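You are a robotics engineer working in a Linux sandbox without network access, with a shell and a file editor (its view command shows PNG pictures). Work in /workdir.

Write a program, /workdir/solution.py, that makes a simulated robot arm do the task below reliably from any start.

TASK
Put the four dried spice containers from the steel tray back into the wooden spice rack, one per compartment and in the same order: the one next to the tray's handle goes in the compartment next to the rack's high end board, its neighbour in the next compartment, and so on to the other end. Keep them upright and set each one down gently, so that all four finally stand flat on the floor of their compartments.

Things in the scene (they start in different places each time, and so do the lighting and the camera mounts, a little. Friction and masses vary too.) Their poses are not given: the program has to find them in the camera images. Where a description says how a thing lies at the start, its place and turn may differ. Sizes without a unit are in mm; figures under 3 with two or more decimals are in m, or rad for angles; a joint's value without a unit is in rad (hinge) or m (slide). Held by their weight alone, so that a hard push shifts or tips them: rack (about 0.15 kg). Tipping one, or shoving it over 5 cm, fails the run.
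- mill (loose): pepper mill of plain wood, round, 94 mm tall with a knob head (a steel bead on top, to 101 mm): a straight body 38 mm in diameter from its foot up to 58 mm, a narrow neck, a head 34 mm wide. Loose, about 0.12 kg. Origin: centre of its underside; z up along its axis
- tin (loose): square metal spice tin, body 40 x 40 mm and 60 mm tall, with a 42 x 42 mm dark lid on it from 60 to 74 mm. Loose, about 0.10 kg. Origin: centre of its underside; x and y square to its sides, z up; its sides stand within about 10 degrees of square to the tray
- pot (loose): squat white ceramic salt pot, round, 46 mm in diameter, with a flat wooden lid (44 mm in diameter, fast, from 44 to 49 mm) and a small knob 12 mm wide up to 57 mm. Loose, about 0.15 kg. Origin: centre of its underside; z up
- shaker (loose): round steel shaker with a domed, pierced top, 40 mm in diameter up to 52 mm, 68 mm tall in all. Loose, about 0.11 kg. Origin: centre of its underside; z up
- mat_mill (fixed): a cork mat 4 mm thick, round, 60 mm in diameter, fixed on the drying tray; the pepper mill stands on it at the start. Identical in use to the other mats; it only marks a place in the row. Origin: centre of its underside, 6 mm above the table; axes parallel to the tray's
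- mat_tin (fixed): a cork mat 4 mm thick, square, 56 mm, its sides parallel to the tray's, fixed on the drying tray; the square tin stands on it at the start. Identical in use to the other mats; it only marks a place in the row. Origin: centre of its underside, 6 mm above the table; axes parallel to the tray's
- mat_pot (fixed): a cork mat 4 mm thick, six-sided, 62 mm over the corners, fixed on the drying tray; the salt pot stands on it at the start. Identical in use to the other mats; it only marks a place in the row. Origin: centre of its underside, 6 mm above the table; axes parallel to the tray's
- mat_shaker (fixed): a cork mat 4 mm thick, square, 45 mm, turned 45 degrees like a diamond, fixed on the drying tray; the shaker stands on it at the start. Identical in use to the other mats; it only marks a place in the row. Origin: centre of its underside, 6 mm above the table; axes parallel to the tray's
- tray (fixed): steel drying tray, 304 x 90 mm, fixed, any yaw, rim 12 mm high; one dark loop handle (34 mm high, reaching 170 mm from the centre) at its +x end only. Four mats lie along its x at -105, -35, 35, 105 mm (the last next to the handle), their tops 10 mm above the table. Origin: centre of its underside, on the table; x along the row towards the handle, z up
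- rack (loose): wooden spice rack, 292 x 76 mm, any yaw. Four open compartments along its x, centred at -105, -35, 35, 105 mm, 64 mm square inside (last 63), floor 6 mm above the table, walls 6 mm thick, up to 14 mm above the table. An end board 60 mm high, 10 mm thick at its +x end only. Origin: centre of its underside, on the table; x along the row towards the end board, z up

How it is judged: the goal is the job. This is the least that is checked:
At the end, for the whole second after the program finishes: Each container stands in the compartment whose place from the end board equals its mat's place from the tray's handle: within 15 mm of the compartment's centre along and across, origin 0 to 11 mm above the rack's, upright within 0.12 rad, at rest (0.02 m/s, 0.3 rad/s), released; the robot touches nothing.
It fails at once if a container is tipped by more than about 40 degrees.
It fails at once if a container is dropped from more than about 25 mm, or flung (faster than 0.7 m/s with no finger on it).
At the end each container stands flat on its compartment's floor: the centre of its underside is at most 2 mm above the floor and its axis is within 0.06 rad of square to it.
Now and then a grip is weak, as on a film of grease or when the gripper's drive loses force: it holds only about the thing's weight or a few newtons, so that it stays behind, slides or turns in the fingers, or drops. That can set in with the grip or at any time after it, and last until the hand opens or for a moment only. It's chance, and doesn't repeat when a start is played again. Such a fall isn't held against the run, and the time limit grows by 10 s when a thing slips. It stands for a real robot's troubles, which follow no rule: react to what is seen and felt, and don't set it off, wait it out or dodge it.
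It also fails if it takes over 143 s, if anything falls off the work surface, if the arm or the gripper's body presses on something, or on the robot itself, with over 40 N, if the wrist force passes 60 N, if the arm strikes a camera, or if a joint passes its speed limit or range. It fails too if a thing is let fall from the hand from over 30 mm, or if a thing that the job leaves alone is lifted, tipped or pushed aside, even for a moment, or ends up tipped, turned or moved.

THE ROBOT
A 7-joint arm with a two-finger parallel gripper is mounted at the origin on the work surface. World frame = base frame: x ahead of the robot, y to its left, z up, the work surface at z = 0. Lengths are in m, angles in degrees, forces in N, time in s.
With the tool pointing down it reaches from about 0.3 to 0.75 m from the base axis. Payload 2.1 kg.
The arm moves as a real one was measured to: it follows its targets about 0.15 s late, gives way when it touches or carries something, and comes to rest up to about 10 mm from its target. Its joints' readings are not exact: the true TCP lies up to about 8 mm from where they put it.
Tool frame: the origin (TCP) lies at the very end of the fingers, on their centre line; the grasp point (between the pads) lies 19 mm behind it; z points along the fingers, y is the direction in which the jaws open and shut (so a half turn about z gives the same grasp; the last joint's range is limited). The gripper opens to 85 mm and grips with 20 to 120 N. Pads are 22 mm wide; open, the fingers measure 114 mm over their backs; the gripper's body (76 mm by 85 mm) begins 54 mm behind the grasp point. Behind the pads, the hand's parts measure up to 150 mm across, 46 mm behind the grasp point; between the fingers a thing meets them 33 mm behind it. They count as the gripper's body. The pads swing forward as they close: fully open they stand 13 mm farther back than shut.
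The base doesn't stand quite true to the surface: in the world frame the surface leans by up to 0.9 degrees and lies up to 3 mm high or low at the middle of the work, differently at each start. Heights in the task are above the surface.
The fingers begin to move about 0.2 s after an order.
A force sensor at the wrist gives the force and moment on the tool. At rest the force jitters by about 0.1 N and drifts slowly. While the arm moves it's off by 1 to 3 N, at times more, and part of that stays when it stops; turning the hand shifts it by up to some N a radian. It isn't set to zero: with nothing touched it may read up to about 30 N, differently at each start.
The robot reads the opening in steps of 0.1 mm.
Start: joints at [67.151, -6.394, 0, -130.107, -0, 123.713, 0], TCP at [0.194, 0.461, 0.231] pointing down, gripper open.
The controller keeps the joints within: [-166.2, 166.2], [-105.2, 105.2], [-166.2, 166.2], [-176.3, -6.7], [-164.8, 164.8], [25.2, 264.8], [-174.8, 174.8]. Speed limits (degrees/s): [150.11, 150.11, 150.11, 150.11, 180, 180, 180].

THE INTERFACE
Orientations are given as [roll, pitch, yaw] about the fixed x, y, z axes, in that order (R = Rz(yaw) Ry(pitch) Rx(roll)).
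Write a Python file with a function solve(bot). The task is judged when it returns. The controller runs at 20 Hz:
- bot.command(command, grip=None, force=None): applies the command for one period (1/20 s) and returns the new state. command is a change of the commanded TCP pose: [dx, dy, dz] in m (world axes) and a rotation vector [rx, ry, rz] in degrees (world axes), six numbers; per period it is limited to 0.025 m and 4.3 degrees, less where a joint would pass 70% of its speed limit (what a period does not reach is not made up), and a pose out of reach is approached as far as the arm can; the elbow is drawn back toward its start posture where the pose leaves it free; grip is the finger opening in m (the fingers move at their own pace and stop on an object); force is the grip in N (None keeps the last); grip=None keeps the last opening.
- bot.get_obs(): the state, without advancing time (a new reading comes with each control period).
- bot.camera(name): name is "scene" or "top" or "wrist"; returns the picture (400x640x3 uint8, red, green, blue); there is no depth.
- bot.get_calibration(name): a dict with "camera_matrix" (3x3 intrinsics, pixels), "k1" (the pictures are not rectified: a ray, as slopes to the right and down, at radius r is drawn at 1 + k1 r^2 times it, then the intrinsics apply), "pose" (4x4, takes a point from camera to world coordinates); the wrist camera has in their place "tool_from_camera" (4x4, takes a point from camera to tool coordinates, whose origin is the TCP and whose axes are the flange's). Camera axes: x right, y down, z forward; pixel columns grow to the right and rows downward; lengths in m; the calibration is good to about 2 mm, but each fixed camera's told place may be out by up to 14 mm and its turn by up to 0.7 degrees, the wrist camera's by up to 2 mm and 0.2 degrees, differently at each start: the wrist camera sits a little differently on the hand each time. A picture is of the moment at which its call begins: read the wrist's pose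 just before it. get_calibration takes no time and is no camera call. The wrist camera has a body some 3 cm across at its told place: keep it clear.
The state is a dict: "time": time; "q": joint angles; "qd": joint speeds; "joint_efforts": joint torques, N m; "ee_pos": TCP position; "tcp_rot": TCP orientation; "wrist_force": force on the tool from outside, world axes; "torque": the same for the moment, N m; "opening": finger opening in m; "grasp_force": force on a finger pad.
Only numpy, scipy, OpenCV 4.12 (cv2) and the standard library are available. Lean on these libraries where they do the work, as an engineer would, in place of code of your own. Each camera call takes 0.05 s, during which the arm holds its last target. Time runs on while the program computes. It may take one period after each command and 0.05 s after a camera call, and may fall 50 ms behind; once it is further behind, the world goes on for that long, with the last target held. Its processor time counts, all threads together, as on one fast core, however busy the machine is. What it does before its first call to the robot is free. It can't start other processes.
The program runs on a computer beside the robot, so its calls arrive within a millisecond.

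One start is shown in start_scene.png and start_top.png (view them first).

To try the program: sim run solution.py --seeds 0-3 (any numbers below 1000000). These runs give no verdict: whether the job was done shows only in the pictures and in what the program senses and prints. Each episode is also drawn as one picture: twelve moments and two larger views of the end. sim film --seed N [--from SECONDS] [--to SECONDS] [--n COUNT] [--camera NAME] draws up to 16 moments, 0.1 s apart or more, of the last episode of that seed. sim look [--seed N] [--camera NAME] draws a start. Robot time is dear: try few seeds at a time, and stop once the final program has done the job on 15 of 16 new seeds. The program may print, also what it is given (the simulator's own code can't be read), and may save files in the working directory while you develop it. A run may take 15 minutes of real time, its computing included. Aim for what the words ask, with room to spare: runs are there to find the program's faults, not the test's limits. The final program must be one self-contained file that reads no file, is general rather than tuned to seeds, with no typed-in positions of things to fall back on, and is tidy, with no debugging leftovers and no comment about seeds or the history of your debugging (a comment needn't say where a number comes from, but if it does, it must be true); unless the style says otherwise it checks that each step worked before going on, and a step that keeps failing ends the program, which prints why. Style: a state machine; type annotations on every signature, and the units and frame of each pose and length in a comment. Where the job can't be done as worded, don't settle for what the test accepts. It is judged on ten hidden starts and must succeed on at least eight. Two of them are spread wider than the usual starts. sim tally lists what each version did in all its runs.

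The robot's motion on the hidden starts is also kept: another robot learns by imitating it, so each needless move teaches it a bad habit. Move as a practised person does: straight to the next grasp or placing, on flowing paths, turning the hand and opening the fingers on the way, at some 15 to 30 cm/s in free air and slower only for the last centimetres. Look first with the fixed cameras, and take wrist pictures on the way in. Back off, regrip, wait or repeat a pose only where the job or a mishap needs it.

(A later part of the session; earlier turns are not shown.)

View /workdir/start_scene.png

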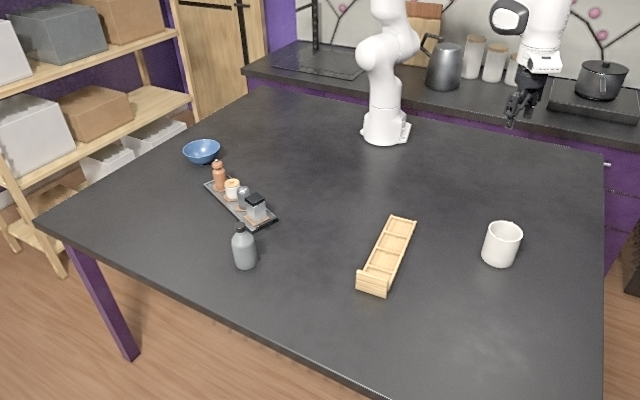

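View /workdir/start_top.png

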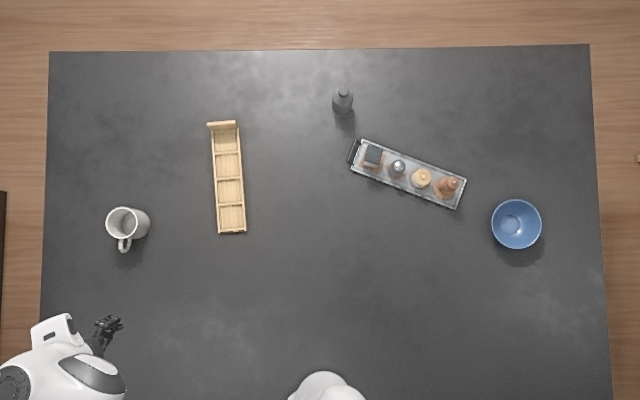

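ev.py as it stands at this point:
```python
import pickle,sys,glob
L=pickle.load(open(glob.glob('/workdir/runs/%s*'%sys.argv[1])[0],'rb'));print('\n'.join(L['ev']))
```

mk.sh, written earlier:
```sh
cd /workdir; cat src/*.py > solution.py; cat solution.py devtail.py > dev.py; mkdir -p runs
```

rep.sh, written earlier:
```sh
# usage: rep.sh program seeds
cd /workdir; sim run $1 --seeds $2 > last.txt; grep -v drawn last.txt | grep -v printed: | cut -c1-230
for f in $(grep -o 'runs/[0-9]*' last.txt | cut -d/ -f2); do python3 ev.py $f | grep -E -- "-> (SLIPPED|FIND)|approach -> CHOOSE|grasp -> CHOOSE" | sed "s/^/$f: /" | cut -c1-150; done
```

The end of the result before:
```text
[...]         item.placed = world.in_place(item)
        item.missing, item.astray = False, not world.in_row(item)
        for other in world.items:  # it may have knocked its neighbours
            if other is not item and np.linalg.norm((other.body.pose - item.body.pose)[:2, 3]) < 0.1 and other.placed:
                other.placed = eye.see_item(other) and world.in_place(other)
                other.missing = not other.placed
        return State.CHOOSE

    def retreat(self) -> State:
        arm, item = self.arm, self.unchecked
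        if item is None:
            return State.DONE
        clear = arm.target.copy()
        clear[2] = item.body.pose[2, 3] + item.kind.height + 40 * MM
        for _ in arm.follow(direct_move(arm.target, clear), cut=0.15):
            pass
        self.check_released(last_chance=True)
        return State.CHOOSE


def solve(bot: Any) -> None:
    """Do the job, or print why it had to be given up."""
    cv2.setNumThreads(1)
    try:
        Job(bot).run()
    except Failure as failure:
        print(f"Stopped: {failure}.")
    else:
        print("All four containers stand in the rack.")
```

```bash
cd /workdir && sh mk.sh; sh rep.sh dev.py 49; grep drawn last.txt; sh rep.sh dev.py 77; grep drawn last.txt; sh rep.sh dev.py 9; grep drawn last.txt; cat tr.py; sim tally
```

```text
seed 49: ran (37.71 s, 0.31 s of it while the program computed)
  peaks (forces smoothed over 0.04 s; joint_speed as a share of its limit): {'wrist_N': 7.66, 'joint_speed': 0.55}
    All four containers stand in the rack.
    [('tin', 1, True, [-3.6, 0.4]), ('pot', 1, True, [-2.1, -1.1]), ('mill', 1, True, [-0.4, -2.6]), ('shaker', 2, True, [-3.2, -0.1])] t=36.3
    /workdir/runs/22093391.pkl
1 run
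22093391: 19.56 carry -> SLIPPED shaker 3 miss [  3.4  -1.  -30.3  -0.9  -0.1   0.1] op 38.7 inrack [ -46.2 -481.1  -14.1   -1.2  -13.  -133.3]
seed 49 drawn, picture: /workdir/pics/film_16_49.png
seed 77: ran (40.75 s, 0.35 s of it while the program computed)
  peaks (forces smoothed over 0.04 s; joint_speed as a share of its limit): {'wrist_N': 6.52, 'joint_speed': 0.58}
    All four containers stand in the rack.
    [('mill', 3, True, [-1.7, 3.7]), ('tin', 1, True, [-1.8, 0.1]), ('pot', 1, True, [-0.7, 1.2]), ('shaker', 1, True, [-4.8, 1.9])] t=39.4
    /workdir/runs/22200792.pkl
1 run
22200792: 3.64 approach -> CHOOSE mill 0 miss [ 4.4 -3.2 -4.5  1.   0.1  0.1] op 62.0 local [-105.    0.   10.    0.    0.    0.]
22200792: 3.64 choose -> FIND mill 0 miss [ 4.4 -3.2 -4.5  1.   0.1  0.1] op 62.0 local [-105.    0.   10.    0.    0.    0.]
seed 77 drawn, picture: /workdir/pics/film_17_77.png
seed 9: ran (34.49 s, 0.39 s of it while the program computed)
  peaks (forces smoothed over 0.04 s; joint_speed as a share of its limit): {'wrist_N': 6.31, 'joint_speed': 0.38}
    All four containers stand in the rack.
    [('mill', 1, True, [-4.4, 0.7]), ('pot', 1, True, [-2.8, -0.2]), ('shaker', 1, True, [-2.7, -0.3]), ('tin', 1, True, [-2.1, -1.1])] t=33.1
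    /workdir/runs/22296502.pkl
1 run
seed 9 drawn, picture: /workdir/pics/film_18_9.png
from viz import *
np.set_printoptions(precision=1)
L=pickle.load(open(glob.glob('/workdir/runs/%s*'%sys.argv[1])[0],'rb'));a,b=float(sys.argv[2]),float(sys.argv[3]);U=np.array([1e3]*3+[57.3]*3)
for o,t,off,g in L['obs']:
    if a<=o['time']<=b:
        s=stance_from(tool(o),t[5]);print('%.2f'%o['time'],(t*U)[[0,1,2,5]],'err',(s-t)*U,'off',off*U,'F',o['wrist_force'],'%.1f %.1f'%(o['opening']*1e3,o['grasp_force']))
version 1, probe0.py: 2 runs, on seeds 0-1; peak wrist force 0 N, highest fall 0 mm, largest shift of a thing to be left alone 0 mm
version 2, probe1.py: 1 runs, on seeds 0; peak wrist force 11 N, highest fall 0 mm, largest shift of a thing to be left alone 0 mm
version 3, dev.py: 1 runs, on seeds 0; peak wrist force 13 N, highest fall 0 mm, largest shift of a thing to be left alone 0 mm
version 4, dev.py: 4 runs, on seeds 1-4; peak wrist force 44 N, highest fall 5 mm, largest shift of a thing to be left alone 0 mm
version 5, dev.py: 1 runs, on seeds 3; peak wrist force 6 N, highest fall 0 mm, largest shift of a thing to be left alone 0 mm
version 6, dev.py: 4 runs, on seeds 1-4; peak wrist force 10 N, highest fall 0 mm, largest shift of a thing to be left alone 0 mm
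version 7, devf.py: 1 runs, on seeds 6; peak wrist force 6 N, highest fall 16 mm, largest shift of a thing to be left alone 0 mm
version 8, devf.py: 1 runs, on seeds 6; peak wrist force 12 N, highest fall 30 mm, largest shift of a thing to be left alone 0 mm
version 9, dev.py: 3 runs, on seeds 9,49,77; peak wrist force 8 N, highest fall 18 mm, largest shift of a thing to be left alone 0 mm
The program as it stands hasn't run.
```

```bash
cd /workdir && python3 ev.py 22200792 | head -40; python3 ev.py 22093391 | sed -n '/1[789]\.[0-9]* /,/^26/p' | head -60; python3 tr.py 22093391 18.4 21.5; cat pv.py
```

View /workdir/pics/film_17_77.png

```text
0.05 choose -> APPROACH mill 0 miss [ 0.  0.  0. -0. -0.  0.] op 85.4 local [-105.    0.   10.    0.    0.    0.]
2.49     see_fixture tray False 0.00 10 [ 574.  -194.2    0.     0.     0.   -59.8] 3ms 
2.79     see_fixture tray False 0.76 114 [ 568.8 -210.7    2.9    0.     0.2  -60.1] 11ms 
3.09     see_fixture tray False 0.80 143 [ 572.5 -217.6    2.9   -0.     0.1  -60.3] 16ms 
3.64 approach -> CHOOSE mill 0 miss [ 4.4 -3.2 -4.5  1.   0.1  0.1] op 62.0 local [-105.    0.   10.    0.    0.    0.]
3.64 choose -> FIND mill 0 miss [ 4.4 -3.2 -4.5  1.   0.1  0.1] op 62.0 local [-105.    0.   10.    0.    0.    0.]
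5.09     see_fixture tray True 0.92 208 [ 571.6 -213.8    5.6    0.     0.1  -60.4] 19ms 
5.09     see_fixture rack False 0.00 0 [ 675.9  242.5    5.6    0.     0.  -148. ] 4ms 
5.09     find mill True 0.00 9 [-249.    81.1   -0.5   -0.1   -0.1   60.4] 95ms 0.49
5.09 find -> CHOOSE mill 0 miss [-3.5  0.  -0.2  0.4 -0.8 -0.3] op 62.0 local [-109.6   -0.7    9.8   -0.1   -0.1   60.4]
5.09 choose -> APPROACH mill 0 miss [-3.5  0.  -0.2  0.4 -0.8 -0.3] op 62.0 local [-109.6   -0.7    9.8   -0.1   -0.1   60.4]
5.40     see_fixture tray True 0.96 218 [ 571.4 -213.5    5.3    0.     0.1  -60.5] 16ms 
5.40     see_item mill True 0.80 89 [-109.8   -0.2    9.3   -0.1   -0.1   60.4] 3ms 
5.70     see_fixture tray True 0.96 227 [ 571.9 -215.1    6.     0.     0.1  -60.4] 23ms 
5.70     see_item mill True 0.59 90 [-110.    -0.1    9.    -0.1   -0.1   60.4] 12ms 
6.00     see_fixture tray True 0.93 227 [ 571.8 -215.4    4.3    0.     0.1  -60.3] 20ms 
6.00     see_item mill True 0.57 122 [-109.6    0.1    8.2   -0.1   -0.1   60.4] 11ms 
6.30     see_fixture tray True 0.82 217 [ 570.9 -213.1    1.5    0.    -0.1  -60.2] 19ms 
6.30     see_item mill True 0.56 122 [-111.3    0.3    7.2   -0.1   -0.1   60.4] 12ms 
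6.75 approach -> GRASP mill 0 miss [ 1.4 -0.9  4.   0.5  0.1  0.3] op 62.0 local [-111.3    0.3    7.2   -0.1   -0.1   60.4]
7.15     see_grip mill None 0.53 90 [ -5.4   0.1  46.9 173.1   4.  119.8] 3ms 
7.15 grasp -> CARRY mill 0 miss [ 2.1 -0.4  1.3  0.  -0.3  0.1] op 36.2 local [ -5.4   0.1  46.9 173.1   4.  119.8]
7.60     see_slip mill False 0.52 108 [ -6.7  -0.4  51.4 171.3   5.  119.6] 80ms 
7.90     see_slip mill False 0.55 92 [ -7.8   0.1  47.3 171.3   5.  119.6] 3ms 
8.20     see_slip mill False 0.56 94 [ -7.7   0.1  47.6 171.4   4.9 119.6] 8ms 
8.50     see_slip mill False 0.61 97 [ -8.    0.1  48.  171.2   5.  119.6] 0ms 
8.80     see_slip mill False 0.65 91 [ -8.    0.1  47.2 171.3   5.  119.6] 8ms 
9.10     see_slip mill False 0.55 106 [ -7.2   0.1  50.9 172.    4.6 119.7] 79ms 
9.10     see_fixture rack False 0.54 187 [ 674.1  238.9   10.2   -0.7   -0.8 -148.1] 31ms 
9.40     see_slip mill False 0.48 105 [ -7.4  -0.4  50.6 172.1   4.6 119.7] 75ms 
9.40     see_fixture rack False 0.40 207 [ 679.4  247.    13.6   -0.6   -0.8 -147.6] 32ms 
9.70     see_slip mill False 0.55 92 [ -8.2   0.1  46.4 171.    5.1 119.6] 7ms 
9.70     see_fixture rack True 0.68 223 [ 676.1  249.4   -0.3    0.1   -0.3 -148.3] 27ms 
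10.00     see_slip mill False 0.39 105 [ -7.4   0.1  50.7 172.4   4.4 119.7] 44ms 
10.00     see_fixture rack True 0.85 193 [ 671.7  254.3   -1.5    0.3   -0.1 -148.3] 15ms 
10.30     see_slip mill False 0.46 101 [ -3.8   0.5  50.7 172.8   4.1 119.7] 56ms 
10.30     see_fixture rack True 0.77 160 [ 671.   253.7   -0.6    0.7    0.  -148.2] 20ms 
10.30 carry -> SET_DOWN mill 0 miss [12.4 -2.9 -0.7 -0.1 -0.3  0.3] op 36.2 inrack [-10.3  10.6   7.4  -0.    0.4  60.2]
10.75 set_down -> RELEASE mill 0 miss [ 7.2 -0.1 -0.8 -0.3  0.2 -0.2] op 36.2 inrack [-6.   4.3 -2.5 -0.  -0.4 59.7]
11.00 release -> CHOOSE mill 0 miss [ 5.4 -0.2 -0.6 -0.6 -0.  -0.1] op 42.0 local [-111.     4.3    6.     0.     0.    59.7]
17.16     see_fixture tray False 0.58 197 [543.1 136.5   4.9  -1.2   0.   44.6] 20ms 
17.16     see_item shaker False 0.55 22 [100.4   0.1  10.   -0.    0.    0. ] 4ms 
17.46     see_fixture tray False 0.53 241 [542.2 138.3   4.4  -1.2   0.2  43.9] 23ms 
17.46     see_item shaker False 0.57 23 [100.7   1.4  10.   -0.    0.    0. ] 3ms 
17.76     see_fixture tray True 0.74 337 [542.4 136.5   8.8  -1.2   0.1  44. ] 28ms 
17.76     see_item shaker True 0.63 41 [108.8   0.8  10.    0.    0.    0. ] 8ms 
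18.06     see_fixture tray True 0.85 312 [542.  136.2   8.5  -1.2   0.1  43.9] 23ms 
18.06     see_item shaker True 0.81 54 [105.6  -1.1  10.   -0.    0.    0. ] 7ms 
18.36     see_fixture tray True 0.82 290 [542.  136.2   7.1  -1.2  -0.   43.9] 28ms 
18.36     see_item shaker True 0.80 54 [105.9  -1.3  10.    0.    0.    0. ] 8ms 
18.71 approach -> GRASP shaker 3 miss [-2.2 -0.7  4.8 -0.1 -0.5 -0.5] op 64.0 local [105.9  -1.3  10.    0.    0.    0. ]
19.11     see_grip shaker None 0.41 34 [  1.   -1.8  25.5 180.    0.    0. ] 0ms 
19.11 grasp -> CARRY shaker 3 miss [ 0.4 -1.3  4.3 -0.6 -0.4 -0.4] op 38.7 local [  0.7   0.   25.5 180.    0.    0. ]
19.56     see_slip shaker True 0.60 43 [ 10.2  -2.4  61.3 180.   12.2   0. ] 40ms 
19.56 carry -> SLIPPED shaker 3 miss [  3.4  -1.  -30.3  -0.9  -0.1   0.1] op 38.7 inrack [ -46.2 -481.1  -14.1   -1.2  -13.  -133.3]
19.91     see_slip shaker False 0.56 43 [ 10.4  -2.4  60.1 180.   12.4   0. ] 8ms 
19.91 slipped -> CARRY shaker 3 miss [ 3.1 -0.8 -0.1 -1.  -0.   0.1] op 38.7 local [ 10.2  -2.4  61.3 180.   12.2   0. ]
20.36     see_slip shaker False 0.56 41 [ 11.2  -2.4  59.7 180.   12.9   0. ] 3ms 
20.36     see_fixture tray True 0.81 243 [542.5 136.6   8.6  -1.2  -0.1  44. ] 19ms 
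20.66     see_slip shaker False 0.57 49 [ 11.7  -2.4  63.7 180.   11.6   0. ] 40ms 
20.66     see_fixture tray True 0.82 265 [542.2 136.    8.8  -1.2  -0.1  44. ] 27ms 
20.96     see_slip shaker False 0.54 24 [ 25.9  -2.4  78.8 180.   24.2   0. ] 40ms 
20.96     see_fixture tray True 0.84 272 [542.7 135.5   9.2  -1.2  -0.1  43.9] 27ms 
21.21 carry -> SET_DOWN shaker 3 miss [ 3.1  4.  -1.5  0.5 -1.7  0.8] op 38.7 inrack [ -39.1 -479.2   25.6    0.2   -2.6 -132.7]
21.91 set_down -> RELEASE shaker 3 miss [-1.  -0.8  3.7  0.3  0.  -0.1] op 38.7 inrack [ -34.2 -472.8   13.3   -0.    -0.8 -133.5]
22.26 release -> CHOOSE shaker 3 miss [-1.4 -1.7  0.3  0.2  0.4 -0.1] op 59.3 local [103.6   0.6  10.   -0.    0.    0.2]
22.26 choose -> APPROACH shaker 3 miss [-1.4 -1.7  0.3  0.2  0.4 -0.1] op 59.3 local [103.6   0.6  10.   -0.    0.    0.2]
22.26     see_fixture tray True 0.81 321 [542.4 135.3   8.1  -1.2  -0.1  43.9] 28ms 
22.26     see_item shaker True 0.62 34 [95.7  1.2 10.   0.   0.   0.2] 7ms 
22.56     see_fixture tray True 0.82 322 [542.5 135.3   8.1  -1.2  -0.1  43.9] 24ms 
22.56     see_item shaker True 0.82 45 [101.3  -0.8  10.    0.    0.    0.2] 7ms 
22.86     see_fixture tray True 0.78 306 [542.4 135.8   7.2  -1.2  -0.1  43.9] 28ms 
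22.86     see_item shaker True 0.87 54 [101.7  -0.7  10.    0.    0.    0.2] 12ms 
23.31 approach -> GRASP shaker 3 miss [-0.9 -4.1 -0.5 -1.2  1.3 -0.7] op 64.0 local [101.7  -0.7  10.    0.    0.    0.2]
23.71     see_grip shaker None 0.58 33 [  1.3  -2.   23.  180.    0.    0. ] 0ms 
23.71 grasp -> CARRY shaker 3 miss [-0.2 -0.8  1.8 -0.9  0.5  0. ] op 38.8 local [  1.3  -2.   23.  180.    0.    0. ]
24.16     see_slip shaker False 0.66 32 [  1.2  -2.   20.  180.   -0.3   0. ] 4ms 
24.46     see_slip shaker False 0.59 32 [  1.7  -2.   20.8 180.    0.3   0. ] 4ms 
24.76     see_slip shaker False 0.72 32 [  1.9  -2.   20.6 180.    0.6   0. ] 3ms 
25.06     see_slip shaker False 0.72 32 [  2.   -2.   21.5 180.    0.8   0. ] 7ms 
25.36     see_slip shaker False 0.78 32 [  1.9  -2.   21.4 180.    0.7   0. ] 3ms 
25.66     see_slip shaker False 0.72 32 [  1.9  -2.   21.5 180.    0.7   0. ] 4ms 
25.66     see_fixture rack False 0.48 223 [ 665.5 -272.5    5.1    1.3   -0.   177.6] 20ms 
25.96     see_slip shaker False 0.88 32 [  1.8  -2.   21.6 180.    0.6   0. ] 3ms 
25.96     see_fixture rack False 0.50 184 [ 666.5 -274.     4.3    1.2    0.2  177.7] 11ms 
26.26     see_slip shaker False 0.81 32 [  1.5  -2.   20.2 180.    0.2   0. ] 4ms 
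26.86     see_slip shaker False 0.78 32 [  1.5  -2.   19.9 180.    0.1   0. ] 4ms 
26.86     see_fixture rack True 0.67 116 [ 667.7 -270.4    2.1    1.1    0.3  177.8] 12ms 
31.71     see_grip pot None 0.62 101 [  0.4  -1.3  19.9 180.    0.    0. ] 8ms 
31.71 grasp -> CARRY pot 1 miss [ 1.7 -0.6  2.9 -0.6 -0.5  0.3] op 44.7 local [  0.4  -1.3  19.9 180.    0.    0. ]
32.16     see_slip pot False 0.67 101 [  1.   -1.3  19.8 180.    0.9   0. ] 7ms 
32.46     see_slip pot False 0.64 101 [  1.   -1.3  19.6 180.    0.9   0. ] 3ms 
32.76     see_slip pot False 0.73 101 [  1.2  -1.3  20.2 180.    0.8   0. ] 7ms 
33.06     see_slip pot False 0.68 101 [  0.7  -1.3  19.8 180.    0.5   0. ] 4ms 
33.36     see_slip pot False 0.61 101 [  1.   -1.3  19.8 180.    0.8   0. ] 3ms 
33.66     see_slip pot False 0.60 101 [  1.2  -1.3  19.9 180.    0.9   0. ] 4ms 
33.66     see_fixture rack True 0.66 152 [ 667.5 -272.7    4.     1.1    0.6  177.4] 11ms 
33.96     see_slip pot False 0.66 101 [  1.1  -1.3  19.9 180.    0.9   0. ] 3ms 
33.96     see_fixture rack True 0.66 181 [ 667.7 -271.9    3.8    1.1    0.6  177.5] 19ms 
34.26     see_slip pot False 0.66 101 [  1.2  -1.3  20.  180.    1.    0. ] 8ms 
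18.46 [618.5 209.4  46.9  43.9] err [-2.5 -2.6 14.6 -0.  -0.4 -0.6] off [631.  201.   48.6  -3.   -1.2  42.3] F [ 3.2 -4.3 -0. ] 64.0 0.0
18.51 [618.6 209.3  43.7  43.9] err [-2.3 -2.9 11.3 -0.  -0.4 -0.7] off [631.2 201.4  46.2  -3.   -1.2  42.4] F [ 3.2 -4.1 -0.1] 64.0 0.0
18.56 [618.6 209.2  41.3  43.9] err [-2.1 -2.6  9.  -0.  -0.4 -0.7] off [631.5 201.6  43.4  -3.   -1.2  42.5] F [ 2.9 -3.8  0.3] 64.0 0.0
18.61 [618.7 209.2  39.7  43.9] err [-2.1 -2.   7.2 -0.1 -0.5 -0.6] off [631.5 201.5  41.2  -2.9  -1.1  42.6] F [ 3.1 -4.   0.5] 64.0 0.0
18.66 [618.7 209.1  38.8  43.9] err [-2.1 -1.2  5.9 -0.1 -0.5 -0.5] off [631.2 201.2  40.   -2.8  -1.   42.7] F [ 3.3 -3.4  0.6] 64.0 0.0
18.71 [618.7 209.1  38.4  43.9] err [-2.2 -0.7  4.8 -0.1 -0.5 -0.5] off [631.  200.9  39.5  -2.8  -0.8  42.8] F [ 2.6 -3.4  1. ] 64.0 0.0
18.76 [618.7 209.1  38.4  43.9] err [-2.5 -0.6  3.8 -0.2 -0.4 -0.4] off [631.3 200.9  39.3  -2.7  -0.8  42.9] F [ 2.9 -3.6  0.7] 64.0 0.0
18.81 [618.7 209.1  38.4  43.9] err [-2.4 -0.7  3.3 -0.2 -0.4 -0.4] off [631.7 201.1  39.3  -2.7  -0.8  42.9] F [ 2.8 -3.6  1. ] 64.0 0.0
18.86 [618.7 209.1  38.4  43.9] err [-2.  -1.   3.2 -0.3 -0.3 -0.4] off [631.9 201.3  39.1  -2.7  -0.8  43. ] F [ 2.6 -3.8  1. ] 64.0 0.0
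18.91 [618.7 209.1  38.4  43.9] err [-1.5 -1.3  3.3 -0.4 -0.3 -0.4] off [631.9 201.5  39.   -2.6  -0.8  43.1] F [ 2.6 -3.8  1.3] 64.0 0.0
18.96 [618.7 209.1  38.4  43.9] err [-0.8 -1.6  3.6 -0.5 -0.4 -0.4] off [631.9 201.8  38.7  -2.6  -0.8  43.1] F [ 2.7 -3.7  1.4] 58.1 0.0
19.01 [618.7 209.1  38.4  43.9] err [-0.3 -1.7  3.8 -0.5 -0.4 -0.4] off [631.8 202.   38.5  -2.5  -0.8  43.2] F [ 2.6 -4.   1.3] 50.8 0.0
19.06 [618.7 209.1  38.4  43.9] err [-0.  -1.7  3.9 -0.6 -0.4 -0.4] off [631.7 202.   38.7  -2.5  -0.8  43.2] F [ 2.5 -3.9  1.3] 43.4 0.0
19.11 [618.7 209.1  38.4  43.9] err [ 0.4 -1.3  4.3 -0.6 -0.4 -0.4] off [631.6 202.   38.9  -2.5  -0.8  43.2] F [ 3.7 -3.5  1.5] 38.7 41.2
19.21 [618.7 209.1  38.5  43.9] err [ 0.9 -0.7  4.1 -0.7 -0.4 -0.3] off [630.9 201.6  38.6  -2.4  -0.6  43.3] F [ 1.5 -3.6  2.8] 38.7 41.8
19.26 [618.7 209.1  39.4  43.9] err [ 1.  -0.7  3.2 -0.8 -0.4 -0.3] off [627.4 200.6  41.2  -2.    0.2  43.3] F [ 2.  -3.4  2.9] 38.7 41.6
19.31 [618.7 209.1  41.6  43.9] err [ 1.  -0.7  1.  -0.8 -0.4 -0.3] off [625.3 200.   43.8  -1.7   0.7  43.4] F [ 1.7 -3.5  3.3] 38.7 41.6
19.36 [618.7 209.1  45.6  43.9] err [ 1.1 -0.7 -3.  -0.8 -0.4 -0.2] off [624.8 200.   47.9  -1.6   0.8  43.4] F [ 2.  -3.5  2.3] 38.7 41.6
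19.41 [618.7 209.1  51.6  43.9] err [ 1.1 -0.8 -8.8 -0.8 -0.3 -0.2] off [624.6 200.   54.1  -1.6   0.8  43.4] F [ 2.8 -3.5 -0.4] 38.7 41.2
19.46 [618.7 209.1  59.4  43.9] err [  1.1  -1.2 -16.2  -0.8  -0.2  -0.1] off [624.5 200.2  62.4  -1.5   0.8  43.5] F [ 2.4 -3.8 -0.9] 38.7 41.2
19.51 [618.7 209.1  68.5  43.9] err [  1.9  -1.4 -23.8  -0.8  -0.1  -0. ] off [624.3 200.5  72.4  -1.5   0.8  43.5] F [ 2.3 -3.6 -1.5] 38.7 41.2
19.56 [618.7 208.8  78.2  43.9] err [  3.4  -1.  -30.3  -0.9  -0.1   0.1] off [623.6 200.3  82.7  -1.4   0.8  43.4] F [ 2. -4. -2.] 38.7 41.2
19.66 [618.7 208.9  72.8  43.9] err [  6.8  -0.3 -10.7  -0.9  -0.2   0.1] off [628.8 202.3  73.9  -2.1  -0.7  43.5] F [ 2.9 -3.8 -1.1] 38.7 41.2
19.71 [618.7 208.9  72.8  43.9] err [ 7.8  0.1 -2.  -1.  -0.3  0.1] off [628.3 202.1  70.4  -2.1  -0.7  43.5] F [ 2.6 -4.6  1.3] 38.7 41.2
19.76 [618.7 208.9  72.8  43.9] err [ 9.1  0.8  4.2 -1.2 -0.7  0.1] off [628.2 202.   68.5  -2.1  -0.7  43.5] F [ 2.7 -4.2  3.6] 38.7 41.2
19.81 [618.7 208.9  72.8  43.9] err [ 8.5  0.9  5.6 -1.2 -0.7  0.1] off [627.8 201.7  69.1  -2.   -0.5  43.5] F [ 3.5 -3.9  3. ] 38.7 41.2
19.86 [618.7 208.9  72.8  43.9] err [ 6.2  0.4  3.3 -1.1 -0.4  0.1] off [628.5 201.8  71.8  -2.   -0.6  43.5] F [ 3.7 -4.   0.6] 38.7 41.2
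19.91 [618.7 208.9  72.8  43.9] err [ 3.1 -0.8 -0.1 -1.  -0.   0.1] off [629.7 202.2  74.6  -2.1  -0.7  43.5] F [ 2.  -4.5 -0.6] 38.7 41.2
20.01 [618.7 208.9  72.9  43.9] err [ 0.8 -2.1 -3.1 -0.9  0.3  0.1] off [630.8 203.1  76.   -2.1  -0.9  43.4] F [ 2.6 -3.9 -0.3] 38.7 41.2
20.06 [618.7 208.9  73.6  43.9] err [ 1.4 -2.1 -3.3 -0.9  0.2  0.1] off [627.  202.2  76.4  -1.7  -0.1  43.4] F [ 2.6 -4.  -0.3] 38.7 41.2
20.11 [618.7 208.9  75.6  43.9] err [ 2.2 -1.8 -4.6 -0.9  0.1  0.1] off [624.  201.5  78.7  -1.4   0.5  43.4] F [ 2.8 -3.9 -0.3] 38.7 41.2
20.16 [618.7 208.9  79.1  43.9] err [ 2.9 -1.3 -7.4 -0.9  0.   0.1] off [622.9 201.4  82.3  -1.3   0.7  43.4] F [ 3.1 -3.8 -0.4] 38.7 41.2
20.21 [618.7 208.9  83.6  43.9] err [  3.3  -0.7 -11.3  -0.8  -0.1   0.1] off [622.3 201.3  87.3  -1.2   0.7  43.4] F [ 2.7 -3.5 -0.5] 38.7 41.2
20.26 [618.7 208.9  88.5  43.9] err [  3.3  -0.3 -15.2  -0.7  -0.1   0.1] off [621.9 201.2  93.   -1.2   0.8  43.4] F [ 2.6 -3.5 -1.1] 38.7 41.2
20.31 [618.7 208.9  93.   43.9] err [  3.2   0.1 -17.7  -0.7  -0.2   0.1] off [621.6 201.1  98.1  -1.2   0.9  43.3] F [ 2.4 -3.6 -1.8] 38.7 41.2
20.36 [618.7 208.9  96.5  43.9] err [  3.3   0.2 -17.5  -0.7  -0.5   0.1] off [621.3 201.1 101.6  -1.2   1.2  43.3] F [ 3.2 -3.4 -1.2] 38.7 41.2
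20.46 [618.9 209.1  99.2  43.9] err [ 3.2  0.1 -9.4 -0.7 -1.6  0. ] off [621.  201.2 102.9  -1.1   2.6  43.3] F [ 3.8 -3.4 -0.5] 38.7 41.2
20.51 [619.1 209.3  99.4  43.9] err [ 2.6 -0.2 -4.3 -0.7 -2.4 -0. ] off [621.4 201.6 101.3  -1.2   3.5  43.3] F [ 3.2 -3.8  0.1] 38.7 41.2
20.56 [619.3 209.4  99.6  43.9] err [ 0.8 -0.8 -0.7 -0.6 -3.   0. ] off [621.9 202.  101.   -1.2   4.6  43.4] F [ 2.6 -4.5  0.9] 38.7 41.2
20.61 [619.5 209.7  99.7  44. ] err [-1.2 -1.1  1.4 -0.4 -3.5  0. ] off [623.  202.6 101.2  -1.2   5.8  43.4] F [ 3.4 -4.3 -0.3] 38.7 41.2
20.66 [619.7 209.9  99.7  44. ] err [-3.8 -1.3  2.5 -0.2 -4.   0.1] off [624.1 202.9 101.5  -1.3   7.   43.4] F [ 3.  -4.2  0.3] 38.7 41.2
20.76 [620.1 210.3  98.8  44. ] err [-7.3 -0.2  4.7  0.2 -4.5  0.3] off [630.7 204.6  99.3  -1.9   8.5  43.4] F [ 2.4 -3.8 -0.3] 38.7 41.2
20.81 [620.2 210.4  98.1  44. ] err [-7.2  1.1  5.7  0.3 -4.9  0.4] off [632.3 204.4  97.9  -2.    9.5  43.3] F [ 2.3 -4.1 -0.1] 38.7 41.2
20.86 [620.3 210.4  97.1  44. ] err [-6.1  2.5  6.4  0.5 -5.1  0.5] off [633.4 203.9  96.4  -2.1  10.6  43.3] F [ 2.1 -4.1  0.2] 38.7 41.2
20.91 [620.4 210.4  96.   44. ] err [-4.3  3.6  6.6  0.5 -5.   0.7] off [633.9 203.3  95.   -2.2  11.4  43.2] F [ 2.6 -3.8  0.3] 38.7 41.2
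20.96 [620.4 210.4  94.8  44.1] err [-2.3  4.3  6.1  0.6 -4.6  0.8] off [633.8 202.7  93.9  -2.3  12.   43.1] F [ 3.  -3.5  0.5] 38.7 41.2
21.06 [620.5 210.4  92.3  44.1] err [ 1.   4.2  3.3  0.6 -3.2  0.9] off [633.3 202.3  92.2  -2.3  12.3  42.9] F [ 3.6 -3.7  0.4] 38.7 41.2
21.11 [620.6 210.2  91.3  44. ] err [ 2.2  4.3  1.4  0.6 -2.6  0.9] off [632.3 201.6  92.3  -2.3  12.4  42.8] F [ 3.4 -3.2 -0.6] 38.7 41.2
21.16 [620.7 210.   90.5  44. ] err [ 3.   4.2 -0.3  0.5 -2.1  0.8] off [631.5 200.8  91.9  -2.3  12.6  42.6] F [ 2.9 -3.8  0.1] 38.7 41.2
21.21 [620.9 209.8  90.   44. ] err [ 3.1  4.  -1.5  0.5 -1.7  0.8] off [630.8 200.2  91.7  -2.3  12.7  42.5] F [ 3.1 -3.2 -0.4] 38.7 41.2
21.26 [620.9 209.8  88.7  44. ] err [ 3.   3.4 -1.2  0.6 -1.4  0.6] off [631.3 200.   89.7  -2.4  12.5  42.4] F [ 3.1 -3.8 -0.9] 38.7 41.2
21.31 [620.9 209.7  87.5  44. ] err [ 2.7  2.5 -0.   0.5 -1.2  0.5] off [631.3 199.9  87.9  -2.4  12.5  42.3] F [ 3.1 -3.7 -0.3] 38.7 41.2
21.36 [621.  209.7  86.2  44. ] err [ 2.7  1.8  1.3  0.5 -1.1  0.4] off [631.1 199.9  85.9  -2.4  12.5  42.2] F [ 3.  -4.   0.3] 38.7 41.2
21.41 [621.  209.6  85.   44. ] err [ 2.8  1.3  2.4  0.4 -1.   0.3] off [630.7 199.8  84.3  -2.4  12.6  42.2] F [ 3.1 -3.7  0.2] 38.7 41.2
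21.46 [621.  209.6  83.7  44. ] err [ 2.7  0.9  3.1  0.4 -1.   0.2] off [630.3 199.7  83.   -2.4  12.6  42.1] F [ 3.  -3.5  0.1] 38.7 41.2
from viz import *
L=pickle.load(open(glob.glob('/workdir/runs/%s*'%sys.argv[1])[0],'rb'));ims=[]
for t in map(float,sys.argv[2:]):
    p=min(L['pics'],key=lambda p:abs(p[1]['time']-t));im=p[2][:,:,::-1].copy();cv2.putText(im,'%.2f'%p[1]['time'],(5,20),0,.7,(0,255,0));ims.append(im)
while len(ims)%3:ims.append(0*ims[0])
cv2.imwrite('m.png',np.vstack([np.hstack(ims[i:i+3]) for i in range(0,len(ims),3)]))
```

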